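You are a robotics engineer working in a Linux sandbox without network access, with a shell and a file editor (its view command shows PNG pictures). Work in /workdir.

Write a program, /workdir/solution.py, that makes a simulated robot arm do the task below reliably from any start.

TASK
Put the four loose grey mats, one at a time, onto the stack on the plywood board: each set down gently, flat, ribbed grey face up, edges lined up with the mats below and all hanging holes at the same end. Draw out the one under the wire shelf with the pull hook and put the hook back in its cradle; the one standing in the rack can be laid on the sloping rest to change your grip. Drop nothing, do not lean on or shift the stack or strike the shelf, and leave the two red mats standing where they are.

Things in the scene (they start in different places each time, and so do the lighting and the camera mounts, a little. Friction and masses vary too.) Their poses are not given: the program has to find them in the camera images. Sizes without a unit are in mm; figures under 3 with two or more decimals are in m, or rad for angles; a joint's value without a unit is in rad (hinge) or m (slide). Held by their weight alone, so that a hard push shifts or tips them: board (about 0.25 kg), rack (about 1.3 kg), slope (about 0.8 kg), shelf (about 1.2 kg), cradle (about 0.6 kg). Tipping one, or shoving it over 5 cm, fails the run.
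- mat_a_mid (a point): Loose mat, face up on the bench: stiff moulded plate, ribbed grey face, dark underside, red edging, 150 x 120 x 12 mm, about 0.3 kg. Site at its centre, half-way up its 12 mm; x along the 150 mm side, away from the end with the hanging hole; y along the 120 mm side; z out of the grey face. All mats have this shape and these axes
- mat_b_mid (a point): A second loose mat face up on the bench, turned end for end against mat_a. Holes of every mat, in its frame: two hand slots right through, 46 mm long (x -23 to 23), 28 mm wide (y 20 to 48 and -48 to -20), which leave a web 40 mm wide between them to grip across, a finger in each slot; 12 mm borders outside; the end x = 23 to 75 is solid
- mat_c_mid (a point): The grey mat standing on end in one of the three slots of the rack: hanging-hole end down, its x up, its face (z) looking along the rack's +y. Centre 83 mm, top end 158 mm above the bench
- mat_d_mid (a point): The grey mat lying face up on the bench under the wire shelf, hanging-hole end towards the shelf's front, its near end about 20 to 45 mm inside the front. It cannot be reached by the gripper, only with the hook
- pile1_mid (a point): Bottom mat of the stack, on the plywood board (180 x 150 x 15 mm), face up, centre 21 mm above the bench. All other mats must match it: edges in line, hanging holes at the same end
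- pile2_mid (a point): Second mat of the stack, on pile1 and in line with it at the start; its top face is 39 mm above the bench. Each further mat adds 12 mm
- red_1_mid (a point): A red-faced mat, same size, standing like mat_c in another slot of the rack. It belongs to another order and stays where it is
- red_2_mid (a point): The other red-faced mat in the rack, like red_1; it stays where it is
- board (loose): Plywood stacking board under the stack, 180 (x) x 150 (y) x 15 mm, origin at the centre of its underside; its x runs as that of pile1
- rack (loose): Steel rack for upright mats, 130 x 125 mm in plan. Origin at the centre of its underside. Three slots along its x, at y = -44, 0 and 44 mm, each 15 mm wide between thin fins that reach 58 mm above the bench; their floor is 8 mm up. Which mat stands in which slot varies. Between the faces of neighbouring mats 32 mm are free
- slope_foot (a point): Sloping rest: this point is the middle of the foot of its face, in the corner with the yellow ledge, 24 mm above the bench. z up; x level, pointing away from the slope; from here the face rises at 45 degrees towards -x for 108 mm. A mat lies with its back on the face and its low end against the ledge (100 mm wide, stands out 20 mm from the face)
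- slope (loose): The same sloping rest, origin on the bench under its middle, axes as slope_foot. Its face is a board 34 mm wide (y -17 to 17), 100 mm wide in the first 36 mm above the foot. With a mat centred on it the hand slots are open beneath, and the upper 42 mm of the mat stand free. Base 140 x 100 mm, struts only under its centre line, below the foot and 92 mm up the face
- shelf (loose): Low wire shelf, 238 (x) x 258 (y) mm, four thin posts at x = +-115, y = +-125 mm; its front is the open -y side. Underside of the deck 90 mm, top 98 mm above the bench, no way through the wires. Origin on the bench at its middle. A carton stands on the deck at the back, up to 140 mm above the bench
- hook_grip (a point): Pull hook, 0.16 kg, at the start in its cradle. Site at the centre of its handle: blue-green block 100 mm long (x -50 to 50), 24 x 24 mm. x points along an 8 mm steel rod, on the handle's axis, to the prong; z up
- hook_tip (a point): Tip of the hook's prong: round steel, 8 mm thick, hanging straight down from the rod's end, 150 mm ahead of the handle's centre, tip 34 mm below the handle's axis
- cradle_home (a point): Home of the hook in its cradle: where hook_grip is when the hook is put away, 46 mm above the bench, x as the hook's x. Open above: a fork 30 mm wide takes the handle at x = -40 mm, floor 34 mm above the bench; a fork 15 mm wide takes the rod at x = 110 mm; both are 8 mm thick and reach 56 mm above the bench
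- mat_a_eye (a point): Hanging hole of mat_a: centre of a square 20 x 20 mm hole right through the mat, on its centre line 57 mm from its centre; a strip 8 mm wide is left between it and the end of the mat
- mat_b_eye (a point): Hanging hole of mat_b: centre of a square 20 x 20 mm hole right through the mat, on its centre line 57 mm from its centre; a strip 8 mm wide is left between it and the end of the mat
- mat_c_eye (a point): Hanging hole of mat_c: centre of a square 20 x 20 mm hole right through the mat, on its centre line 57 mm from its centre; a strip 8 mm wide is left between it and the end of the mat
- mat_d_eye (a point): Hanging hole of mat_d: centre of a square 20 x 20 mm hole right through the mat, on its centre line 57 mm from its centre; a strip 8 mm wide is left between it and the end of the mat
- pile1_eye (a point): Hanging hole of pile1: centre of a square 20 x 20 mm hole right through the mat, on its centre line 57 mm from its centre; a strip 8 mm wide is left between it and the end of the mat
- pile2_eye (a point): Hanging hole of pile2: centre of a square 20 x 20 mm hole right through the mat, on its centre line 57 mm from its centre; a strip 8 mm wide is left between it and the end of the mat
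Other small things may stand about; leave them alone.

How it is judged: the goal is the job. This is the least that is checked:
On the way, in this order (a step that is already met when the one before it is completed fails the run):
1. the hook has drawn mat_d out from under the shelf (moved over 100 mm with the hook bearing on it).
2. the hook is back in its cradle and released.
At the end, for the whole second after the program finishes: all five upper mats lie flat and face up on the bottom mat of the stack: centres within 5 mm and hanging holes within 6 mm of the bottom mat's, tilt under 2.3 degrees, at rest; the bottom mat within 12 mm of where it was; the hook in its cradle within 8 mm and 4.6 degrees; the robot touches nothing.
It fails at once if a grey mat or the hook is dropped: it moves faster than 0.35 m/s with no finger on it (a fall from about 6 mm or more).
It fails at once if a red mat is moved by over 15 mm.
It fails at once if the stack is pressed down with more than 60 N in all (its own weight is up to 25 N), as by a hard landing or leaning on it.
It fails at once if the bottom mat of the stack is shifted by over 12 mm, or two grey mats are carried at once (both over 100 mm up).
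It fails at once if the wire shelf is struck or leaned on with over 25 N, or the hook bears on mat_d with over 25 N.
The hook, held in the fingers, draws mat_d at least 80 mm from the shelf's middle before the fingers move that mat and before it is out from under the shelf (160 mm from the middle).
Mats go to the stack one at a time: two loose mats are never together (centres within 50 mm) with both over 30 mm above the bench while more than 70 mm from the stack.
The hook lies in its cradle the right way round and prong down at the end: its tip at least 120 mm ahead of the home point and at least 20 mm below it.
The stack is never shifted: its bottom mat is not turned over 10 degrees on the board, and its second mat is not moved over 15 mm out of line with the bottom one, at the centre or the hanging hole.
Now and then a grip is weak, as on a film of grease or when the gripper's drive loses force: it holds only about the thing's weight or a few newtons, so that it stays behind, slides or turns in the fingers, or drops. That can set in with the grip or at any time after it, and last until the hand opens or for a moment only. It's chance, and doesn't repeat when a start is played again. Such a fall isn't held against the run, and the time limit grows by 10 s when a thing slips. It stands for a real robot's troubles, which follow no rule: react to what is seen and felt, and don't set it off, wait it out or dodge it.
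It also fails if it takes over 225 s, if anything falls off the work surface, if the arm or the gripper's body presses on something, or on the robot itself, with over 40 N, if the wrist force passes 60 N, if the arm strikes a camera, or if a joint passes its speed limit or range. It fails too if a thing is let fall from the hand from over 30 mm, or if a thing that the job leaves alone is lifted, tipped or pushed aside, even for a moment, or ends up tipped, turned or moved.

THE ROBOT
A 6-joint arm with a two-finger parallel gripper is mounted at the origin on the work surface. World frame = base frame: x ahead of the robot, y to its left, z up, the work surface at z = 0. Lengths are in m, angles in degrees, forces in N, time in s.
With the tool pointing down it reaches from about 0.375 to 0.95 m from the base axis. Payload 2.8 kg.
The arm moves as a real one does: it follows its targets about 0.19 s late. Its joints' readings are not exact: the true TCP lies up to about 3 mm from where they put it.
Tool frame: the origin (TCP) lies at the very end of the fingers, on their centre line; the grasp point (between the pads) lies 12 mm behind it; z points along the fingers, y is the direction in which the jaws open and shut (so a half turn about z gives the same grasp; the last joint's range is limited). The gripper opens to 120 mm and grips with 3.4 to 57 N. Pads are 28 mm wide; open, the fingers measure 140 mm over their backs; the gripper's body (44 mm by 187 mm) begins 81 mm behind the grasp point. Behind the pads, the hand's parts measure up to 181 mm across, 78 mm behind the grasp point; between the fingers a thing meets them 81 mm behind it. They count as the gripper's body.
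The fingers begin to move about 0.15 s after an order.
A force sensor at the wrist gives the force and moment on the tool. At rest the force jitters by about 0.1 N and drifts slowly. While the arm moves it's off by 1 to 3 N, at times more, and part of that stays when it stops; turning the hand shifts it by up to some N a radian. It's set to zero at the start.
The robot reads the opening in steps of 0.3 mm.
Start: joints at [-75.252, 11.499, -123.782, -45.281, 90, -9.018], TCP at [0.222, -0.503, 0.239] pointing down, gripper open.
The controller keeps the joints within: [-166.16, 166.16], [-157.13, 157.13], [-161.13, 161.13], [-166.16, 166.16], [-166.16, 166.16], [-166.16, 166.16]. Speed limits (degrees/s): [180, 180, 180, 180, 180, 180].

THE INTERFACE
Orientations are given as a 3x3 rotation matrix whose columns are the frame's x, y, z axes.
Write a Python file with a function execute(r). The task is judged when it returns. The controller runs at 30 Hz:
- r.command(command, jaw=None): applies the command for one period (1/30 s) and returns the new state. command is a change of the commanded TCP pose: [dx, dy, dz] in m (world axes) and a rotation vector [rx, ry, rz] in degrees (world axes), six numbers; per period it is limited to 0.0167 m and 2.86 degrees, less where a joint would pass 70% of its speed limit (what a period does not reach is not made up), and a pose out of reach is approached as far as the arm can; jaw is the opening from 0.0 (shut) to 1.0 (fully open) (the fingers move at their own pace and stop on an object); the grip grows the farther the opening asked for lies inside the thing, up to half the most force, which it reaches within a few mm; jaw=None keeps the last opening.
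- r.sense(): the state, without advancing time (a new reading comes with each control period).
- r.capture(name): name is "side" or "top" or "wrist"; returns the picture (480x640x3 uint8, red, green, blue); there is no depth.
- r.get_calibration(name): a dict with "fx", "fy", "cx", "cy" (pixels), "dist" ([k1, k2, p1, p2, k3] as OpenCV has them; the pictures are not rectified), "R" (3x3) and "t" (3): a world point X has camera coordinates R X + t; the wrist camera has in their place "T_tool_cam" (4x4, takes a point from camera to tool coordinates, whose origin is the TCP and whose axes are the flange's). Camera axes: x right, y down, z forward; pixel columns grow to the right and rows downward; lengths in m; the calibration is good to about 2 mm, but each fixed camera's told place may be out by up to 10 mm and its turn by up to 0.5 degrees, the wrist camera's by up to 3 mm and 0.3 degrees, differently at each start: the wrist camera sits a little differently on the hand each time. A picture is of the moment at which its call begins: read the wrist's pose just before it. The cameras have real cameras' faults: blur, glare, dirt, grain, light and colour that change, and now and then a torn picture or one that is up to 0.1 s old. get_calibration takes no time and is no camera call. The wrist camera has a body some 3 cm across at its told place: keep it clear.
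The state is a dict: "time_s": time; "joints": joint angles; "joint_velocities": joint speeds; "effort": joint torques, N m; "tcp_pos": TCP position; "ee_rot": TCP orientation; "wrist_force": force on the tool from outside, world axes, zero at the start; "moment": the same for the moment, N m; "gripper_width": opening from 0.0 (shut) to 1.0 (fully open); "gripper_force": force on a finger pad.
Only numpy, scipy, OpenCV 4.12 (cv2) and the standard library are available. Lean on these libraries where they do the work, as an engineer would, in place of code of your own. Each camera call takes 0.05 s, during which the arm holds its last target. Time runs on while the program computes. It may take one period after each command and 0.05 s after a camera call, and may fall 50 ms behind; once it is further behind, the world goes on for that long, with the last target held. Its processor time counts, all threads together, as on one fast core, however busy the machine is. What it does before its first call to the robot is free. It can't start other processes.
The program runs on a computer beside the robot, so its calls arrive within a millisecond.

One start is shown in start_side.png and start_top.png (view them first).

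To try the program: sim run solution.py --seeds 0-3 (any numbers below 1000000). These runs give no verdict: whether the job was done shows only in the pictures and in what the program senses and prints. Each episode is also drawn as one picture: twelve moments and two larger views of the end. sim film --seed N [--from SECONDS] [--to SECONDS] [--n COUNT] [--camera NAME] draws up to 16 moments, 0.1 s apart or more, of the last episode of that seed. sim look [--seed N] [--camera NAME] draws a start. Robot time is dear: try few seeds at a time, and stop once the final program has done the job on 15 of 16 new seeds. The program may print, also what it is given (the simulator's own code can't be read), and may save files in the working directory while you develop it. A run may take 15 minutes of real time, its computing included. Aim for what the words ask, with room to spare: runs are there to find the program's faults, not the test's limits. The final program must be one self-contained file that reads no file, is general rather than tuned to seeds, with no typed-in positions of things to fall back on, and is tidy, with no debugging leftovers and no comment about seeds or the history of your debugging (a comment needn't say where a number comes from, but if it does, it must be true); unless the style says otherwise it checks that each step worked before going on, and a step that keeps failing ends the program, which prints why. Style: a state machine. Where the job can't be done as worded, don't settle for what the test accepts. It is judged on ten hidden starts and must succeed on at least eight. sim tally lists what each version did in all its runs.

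View /workdir/start_side.png

View /workdir/start_top.png

```bash
cd /workdir; ls -la; sim --help; sim run --help; sim look --help; sim film --help; nproc; python3 -V; python3 -c "import matplotlib, PIL"
```

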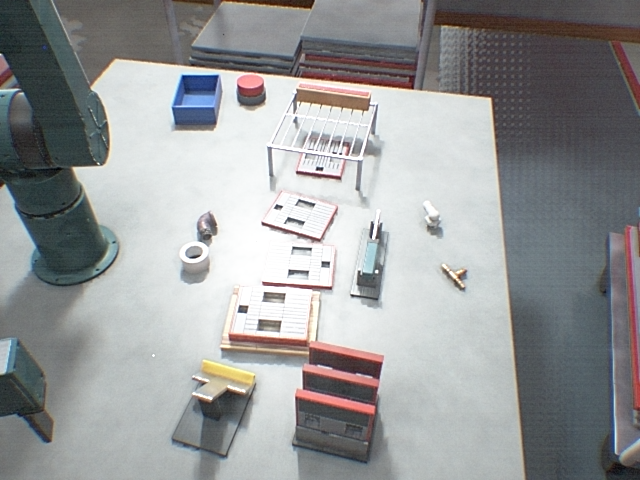

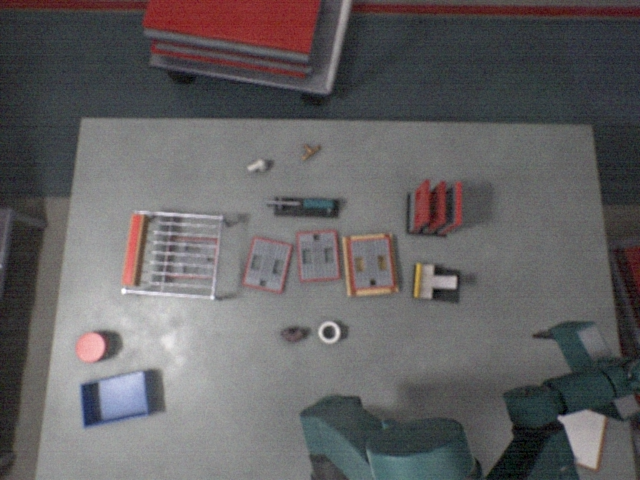

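```text
total 900
drwxr-xr-x  3 agent agent   4096 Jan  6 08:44 .
drwxr-xr-x 23 root  root    4096 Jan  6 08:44 ..
drwxr-xr-x  2 agent agent   4096 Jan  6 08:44 pics
-rw-r--r--  1 agent agent 423211 Jan  1  1970 start_side.png
-rw-r--r--  1 agent agent 483111 Jan  1  1970 start_top.png
usage: sim [-h] {run,look,film,tally} ...

positional arguments:
  {run,look,film,tally}

options:
  -h, --help            show this help message and exit
usage: sim run [-h] [--seeds SEEDS] [--film] program

positional arguments:
  program

options:
  -h, --help     show this help message and exit
  --seeds SEEDS
  --film
usage: sim look [-h] [--seed SEED] [--camera CAMERA]

options:
  -h, --help       show this help message and exit
  --seed SEED
  --camera CAMERA
usage: sim film [-h] [--seed SEED] [--from START] [--to STOP] [--n N]
                [--camera CAMERA]

options:
  -h, --help       show this help message and exit
  --seed SEED
  --from START
  --to STOP
  --n N
  --camera CAMERA
4
Python 3.13.15
Traceback (most recent call last):
  File "<string>", line 1, in <module>
    import matplotlib, PIL
ModuleNotFoundError: No module named 'matplotlib'
```

```bash
cd /workdir; for s in 1 2 3 4 5 6; do sim look --seed $s; done; sim look --seed 1 --camera wrist; ls pics; sim tally
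mkdir -p dev; cat > dev/probe.py <<'E'
import numpy as np, cv2, pickle, time
def execute(r):
    np.set_printoptions(precision=4,suppress=True)
    s=r.sense(); print(s)
    for n in ['side','top','wrist']:
        print(n,r.get_calibration(n))
        cv2.imwrite('/workdir/dev/p_%s.png'%n,r.capture(n)[...,::-1])
E
sim run dev/probe.py --seeds 0
```

```text
picture: /workdir/pics/look_1.png
picture: /workdir/pics/look_2.png
picture: /workdir/pics/look_3.png
picture: /workdir/pics/look_4.png
picture: /workdir/pics/look_5.png
picture: /workdir/pics/look_6.png
picture: /workdir/pics/look_7.png
look_1.png
look_2.png
look_3.png
look_4.png
look_5.png
look_6.png
look_7.png
no runs yet
seed 0: ran (1.45 s)
  peaks (forces smoothed over 0.04 s; joint_speed as a share of its limit): {'wrist_N': 1.14, 'joint_speed': 0.01}
  printed:
    {'time_s': 0.0, 'joints': array([ -75.2541,   11.7856, -124.1677,  -45.0038,   89.9995,   -9.0217]), 'joint_velocities': array([-0.0105,  0.7716, -1.3306,  0.9316, -0.147 , -0.0134]), 'effort': array([  0.028 , -22.9606,  15.1572,  -3.8223,   0.0037,   0.0134]), 'tcp_pos': array([ 0.2204, -0.4985,  0.2318]), 'ee_rot': array([[ 0.403 , -0.9152, -0.0042],
           [-0.9151, -0.403 ,  0.016 ],
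           [-0.0164, -0.0026, -0.9999]]), 'wrist_force': array([0., 0., 0.]), 'moment': array([-0.    , -0.0005,  0.0003]), 'gripper_force': 0.0, 'gripper_width': 1.0001332445036641}
    side {'fx': 534.63, 'fy': 534.63, 'cx': 319.5, 'cy': 239.5, 'dist': array([0., 0., 0., 0., 0.]), 'R': array([[ 0.9892,  0.1463,  0.0036],
           [ 0.1085, -0.7166, -0.689 ],
           [-0.0983,  0.6819, -0.7248]]), 't': array([-0.55  ,  0.0385,  1.2017])}
    top {'fx': 393.66, 'fy': 392.64, 'cx': 311.07, 'cy': 241.75, 'dist': array([-0.0514,  0.0538, -0.0002,  0.0007, -0.0175]), 'R': array([[-0.0292, -0.9996, -0.0025],
           [-0.9798,  0.0291, -0.198 ],
           [ 0.198 , -0.0033, -0.9802]]), 't': array([0.0761, 0.5524, 1.1106])}
    wrist {'fx': 390.76, 'fy': 390.24, 'cx': 317.52, 'cy': 240.43, 'dist': array([-0.0522,  0.0589,  0.0002,  0.0008, -0.0194]), 'T_tool_cam': array([[ 0.0008, -0.9625, -0.2714,  0.0754],
           [ 1.    ,  0.0004,  0.0014,  0.0018],
           [-0.0012, -0.2714,  0.9625, -0.1635],
           [ 0.    ,  0.    ,  0.    ,  1.    ]])}
1 run
```

```bash
cd /workdir; python3 -c "
import cv2,numpy as np
for i in range(1,8): print(cv2.imread('pics/look_%d.png'%i).shape)
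"; ls pics dev
```

View /workdir/pics/look_1.png

View /workdir/pics/look_7.png

```text
(480, 640, 3)
(480, 640, 3)
(480, 640, 3)
(480, 640, 3)
(480, 640, 3)
(480, 640, 3)
(480, 640, 3)
dev:
p_side.png
p_top.png
p_wrist.png
probe.py

pics:
look_1.png
look_2.png
look_3.png
look_4.png
look_5.png
look_6.png
look_7.png
```

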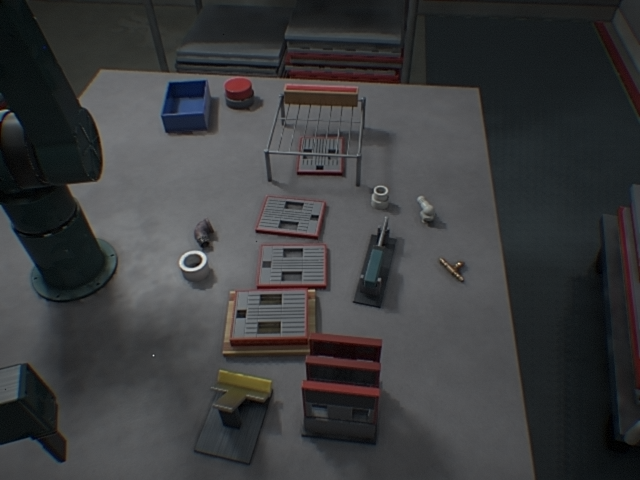

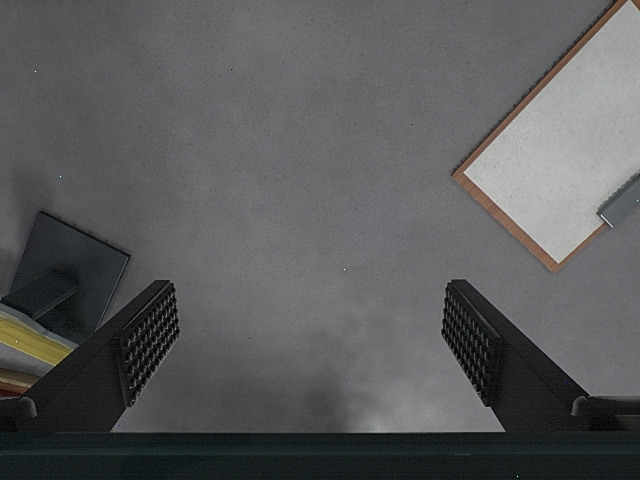

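```bash
cd /workdir; for s in 1 2 3 4 5 6; do sim look --seed $s --camera top; done; python3 -c "
import cv2,numpy as np
def m(r,o):
    I=[cv2.imread('pics/look_%d.png'%i) for i in r]
    cv2.imwrite(o,np.vstack([np.hstack(I[:3]),np.hstack(I[3:])]))
m(range(1,7),'dev/m_side.png');m(range(8,14),'dev/m_top.png')
"; ls pics
```

View /workdir/dev/m_side.png

View /workdir/dev/m_top.png

```text
picture: /workdir/pics/look_8.png
picture: /workdir/pics/look_9.png
picture: /workdir/pics/look_10.png
picture: /workdir/pics/look_11.png
picture: /workdir/pics/look_12.png
picture: /workdir/pics/look_13.png
look_1.png
look_10.png
look_11.png
look_12.png
look_13.png
look_2.png
look_3.png
look_4.png
look_5.png
look_6.png
look_7.png
look_8.png
look_9.png
```

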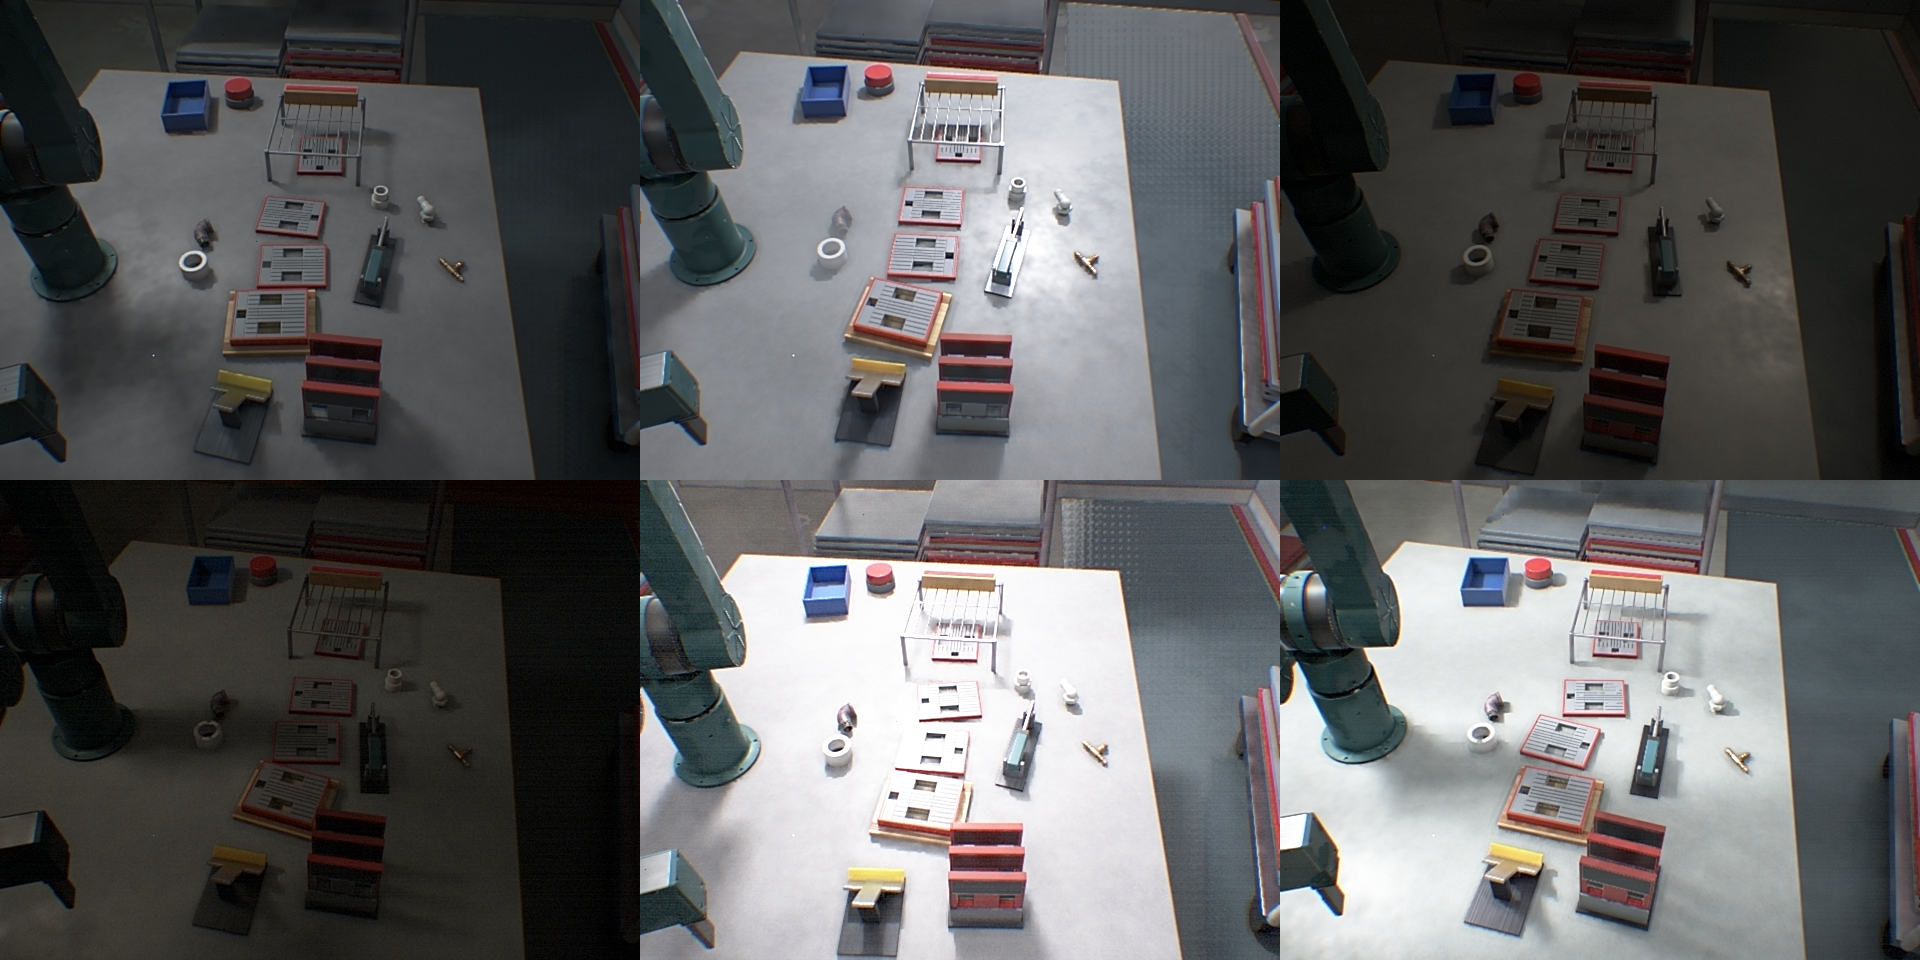

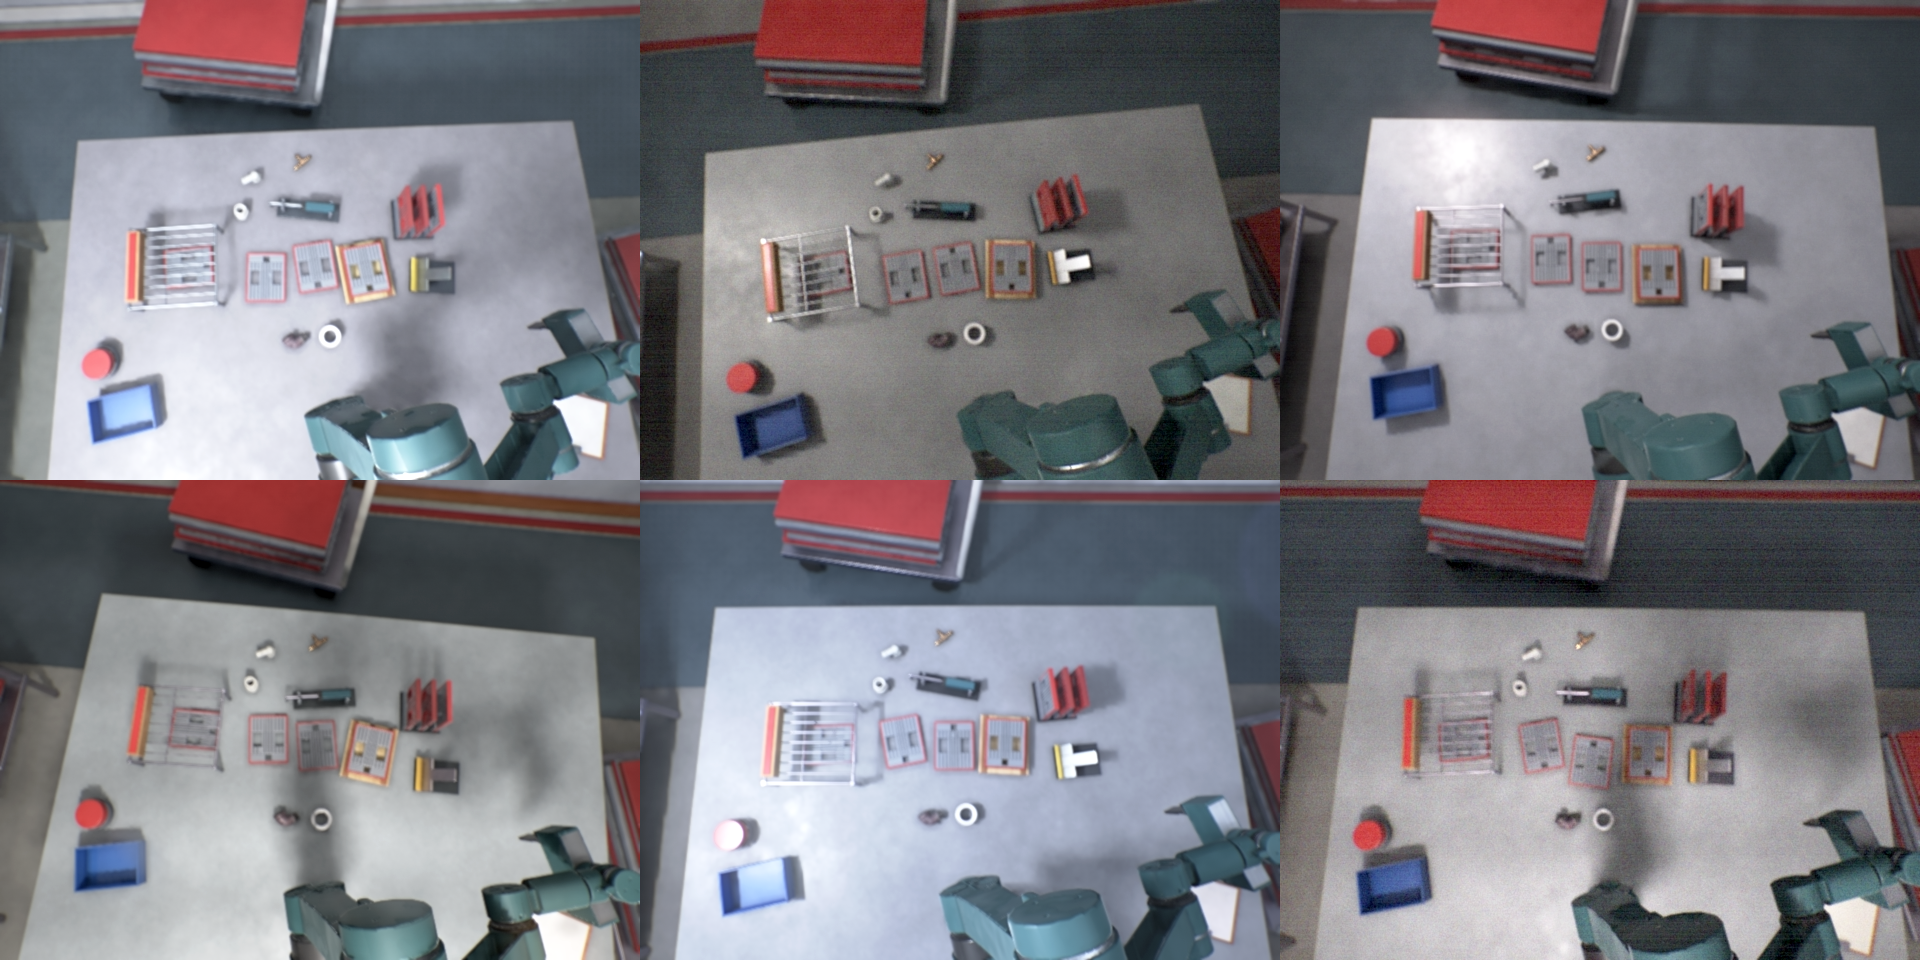

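```bash
cd /workdir; cat > dev/survey.py <<'E'
import numpy as np, cv2, pickle, time, os
from scipy.spatial.transform import Rotation as Rot
def down(yaw):
    a=np.radians(yaw);c,s=np.cos(a),np.sin(a)
    return np.array([[c,s,0],[s,-c,0],[0,0,-1.]])
def execute(r):
    np.set_printoptions(precision=4,suppress=True)
    log=[];shots=[]
    cal={n:r.get_calibration(n) for n in ['side','top','wrist']}
    def step(c,jaw=None):
        s=r.command(c,jaw); log.append((s,np.array(c),jaw)); return s
    def shot(n,tag):
        s=r.sense(); shots.append((n,tag,s,r.capture(n)))
    for i in range(15): s=step(np.zeros(6))
    print(s['tcp_pos'],s['joints'])
    for i in range(3):
        shot('side','s');shot('top','t')
    st={'p':s['tcp_pos'].copy(),'R':s['ee_rot'].copy()}
    def move(p,R,jaw=None):
        dp=np.array(p)-st['p'];dr=Rot.from_matrix(R@st['R'].T).as_rotvec(degrees=True)
        T=max(np.linalg.norm(dp)/0.45*1.5,np.linalg.norm(dr)/80*1.5,0.4);n=int(T*30)+1
        u=np.linspace(0,1,n+1);u=u*u*(3-2*u)
        for d in np.diff(u): step(np.r_[dp*d,dr*d],jaw)
        e=[]
        for i in range(18):
            s=step(np.zeros(6)); e.append(np.linalg.norm(s['tcp_pos']-p)*1e3)
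        print(np.round(e[::3],1),(s['tcp_pos']-p)*1e3,Rot.from_matrix(s['ee_rot']@R.T).as_rotvec(degrees=True),s['joints'].round(1),s['wrist_force'])
        st['p']=np.array(p);st['R']=R
    def tilt(yaw,ax,a): return Rot.from_rotvec(np.radians(a)*np.array(ax)).as_matrix()@down(yaw)
    V=[('slope0',[.5,-.3,.25],down(-60)),('slope',[.49,-.29,.16],down(0)),('rack0',[.68,-.27,.26],down(0)),
       ('rack1',[.68,-.22,.25],tilt(-90,[1,0,0],-25)),('rack2',[.68,-.2,.25],tilt(0,[1,0,0],-30)),
       ('stack0',[.53,-.1,.2],down(0)),('stack1',[.53,-.1,.11],down(0)),('stack2',[.53,-.1,.11],down(90)),
       ('mat',[.53,.06,.1],down(0)),('mat2',[.53,.2,.1],down(0)),('hook0',[.7,.09,.14],down(0)),('hook1',[.7,.08,.14],down(90)),
       ('shelf0',[.55,.33,.2],down(90)),('shelf1',[.55,.26,.1],tilt(90,[1,0,0],25)),('shelf2',[.55,.28,.14],tilt(0,[1,0,0],25))]
    for i,(t,p,R) in enumerate(V):
        move(p,R,1.0 if i!=8 else 0.48); shot('wrist',t)
    k=len([f for f in os.listdir('/workdir/dev') if f.startswith('sv') and f.endswith('.pkl')])
    pickle.dump((cal,log,shots),open('/workdir/dev/sv%d.pkl'%k,'wb'))
E
sim run dev/survey.py --seeds 2
cat > dev/mont.py <<'E'
import cv2,numpy as np
def mont(I,o,cols=3,sc=1):
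    I=[cv2.resize(i,None,fx=sc,fy=sc,interpolation=cv2.INTER_AREA) if sc!=1 else i for i in I]
    while len(I)%cols: I.append(np.zeros_like(I[0]))
    cv2.imwrite(o,np.vstack([np.hstack(I[i:i+cols]) for i in range(0,len(I),cols)])[...,::-1])
E
cd dev; python3 -c "
import pickle;from mont import *
c,l,s=pickle.load(open('sv0.pkl','rb'))
I=[x[3] for x in s[6:]]
mont(I[:9],'a.png');mont(I[9:],'b.png')"
```

View /workdir/dev/a.png

View /workdir/dev/b.png

```text
seed 2: ran (28.92 s)
  peaks (forces smoothed over 0.04 s; joint_speed as a share of its limit): {'wrist_N': 3.25, 'joint_speed': 0.52}
  printed:
    [ 0.2204 -0.4986  0.2319] [ -75.2532   11.7831 -124.1639  -45.0139   90.0009   -9.0197]
    [21.7 11.   8.6  8.3  8.3  8.3] [ 0.8788 -4.9265  6.5337] [-0.8598 -0.3367 -0.0319] [ -39.6   13.7 -117.5  -42.1   89.6   20.4] [ 0.0971 -0.527   0.7281]
    [14.9 11.7 10.6  9.3  8.8  8.6] [ 1.7879 -4.5843  6.9541] [-0.1791 -0.9045  0.0383] [ -39.8   23.2 -124.4  -58.3   90.4  -39.8] [ 0.0216 -0.1321  0.5509]
    [27.7 12.6  8.7  7.3  7.6  7.7] [ 0.6634 -5.0224  5.9565] [-0.0837 -0.9126 -0.0289] [-28.9  29.9 -91.1 -31.9  90.4 -28.8] [ 0.237  -0.3307  0.6976]
    [9.2 8.6 8.4 8.4 8.4 8.4] [ 1.2736 -4.8169  6.6966] [-0.9093  0.1146 -0.0621] [ -17.1   30.6 -101.1  -49.8   65.3   71.1] [ 0.2982 -0.3955  0.6515]
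    [10.9 10.8  9.9  9.1  8.8  8.6] [ 1.4318 -4.8682  6.8841] [-0.1435 -0.8033  0.4416] [ -14.3   30.9 -103.3  -53.4   61.2  -16.9] [ 0.0531 -0.1674  0.5593]
    [33.1 14.7  8.8  8.1  8.2  8.5] [ 2.0921 -4.8515  6.8956] [-0.2499 -1.0221  0.0492] [ -20.4   14.6 -127.8  -53.4   90.1  -20.4] [ 0.2459 -0.2003  0.765 ]
    [34.2 16.9 12.4 11.2 10.2  9.4] [ 1.6476 -4.8079  7.5195] [-0.1581 -0.99    0.0066] [ -20.4   28.4 -130.7  -70.1   90.2  -20.4] [-0.1258  0.3765  1.0625]
    [5.1 5.  5.1 6.1 7.1 7.7] [ 0.8705 -4.9141  6.1915] [ 0.9311 -0.1199 -0.0313] [ -20.8   28.1 -130.1  -68.    90.9 -110.7] [-0.1883  0.0466  0.3957]
    [15.5 13.2 12.1 10.7  9.7  9.2] [ 2.0658 -5.0076  7.236 ] [-0.1179 -0.9839 -0.0085] [  -3.3   29.7 -132.   -72.7   89.9   -3.3] [ 0.2679 -0.1213  0.4657]
    [36.5 16.7 10.5  9.2  8.9  8.7] [ 1.3259 -5.3864  6.6753] [-0.1463 -0.9485 -0.054 ] [  11.5   31.7 -126.8  -69.3   89.7   11.5] [ 0.1877 -0.0504  0.4995]
    [24.7  8.3  5.3  5.8  6.9  7.4] [ 0.8119 -4.3013  6.4107] [-0.1883 -0.8894  0.0313] [   0.    37.6 -101.5  -50.    89.8   -0. ] [0.1619 0.0075 0.6974]
    [6.8 6.9 6.9 6.9 7.  6.9] [ 0.8304 -4.7841  4.9903] [ 0.9216 -0.0117 -0.0067] [  -1.2   37.6 -101.1  -48.7   90.9  -91.2] [-0.0006 -0.0097  0.6304]
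    [26.9 14.9 10.7  9.4  9.   8.6] [ 1.6035 -5.1154  6.6069] [ 0.9641 -0.1386 -0.0439] [  22.4   24.8 -111.3  -46.6   90.8  -67.5] [-0.1983 -0.215   0.4332]
    [31.6 13.5 10.8 10.3  9.4  8.9] [ 1.3724 -3.9645  7.5735] [ 0.8585 -0.187   0.0004] [   6.7   37.3 -125.2  -75.9  115.6  -82.6] [-0.0633  0.1108  0.4606]
    [9.  8.8 7.9 7.8 7.9 8. ] [ 1.0066 -4.9453  6.2833] [-0.1195 -0.8146 -0.3939] [   9.    32.1 -124.6  -71.9  114.4   10.3] [-0.0166 -0.6029  0.3566]
seed 2 drawn, picture: /workdir/pics/film_2_2.png
1 run
```

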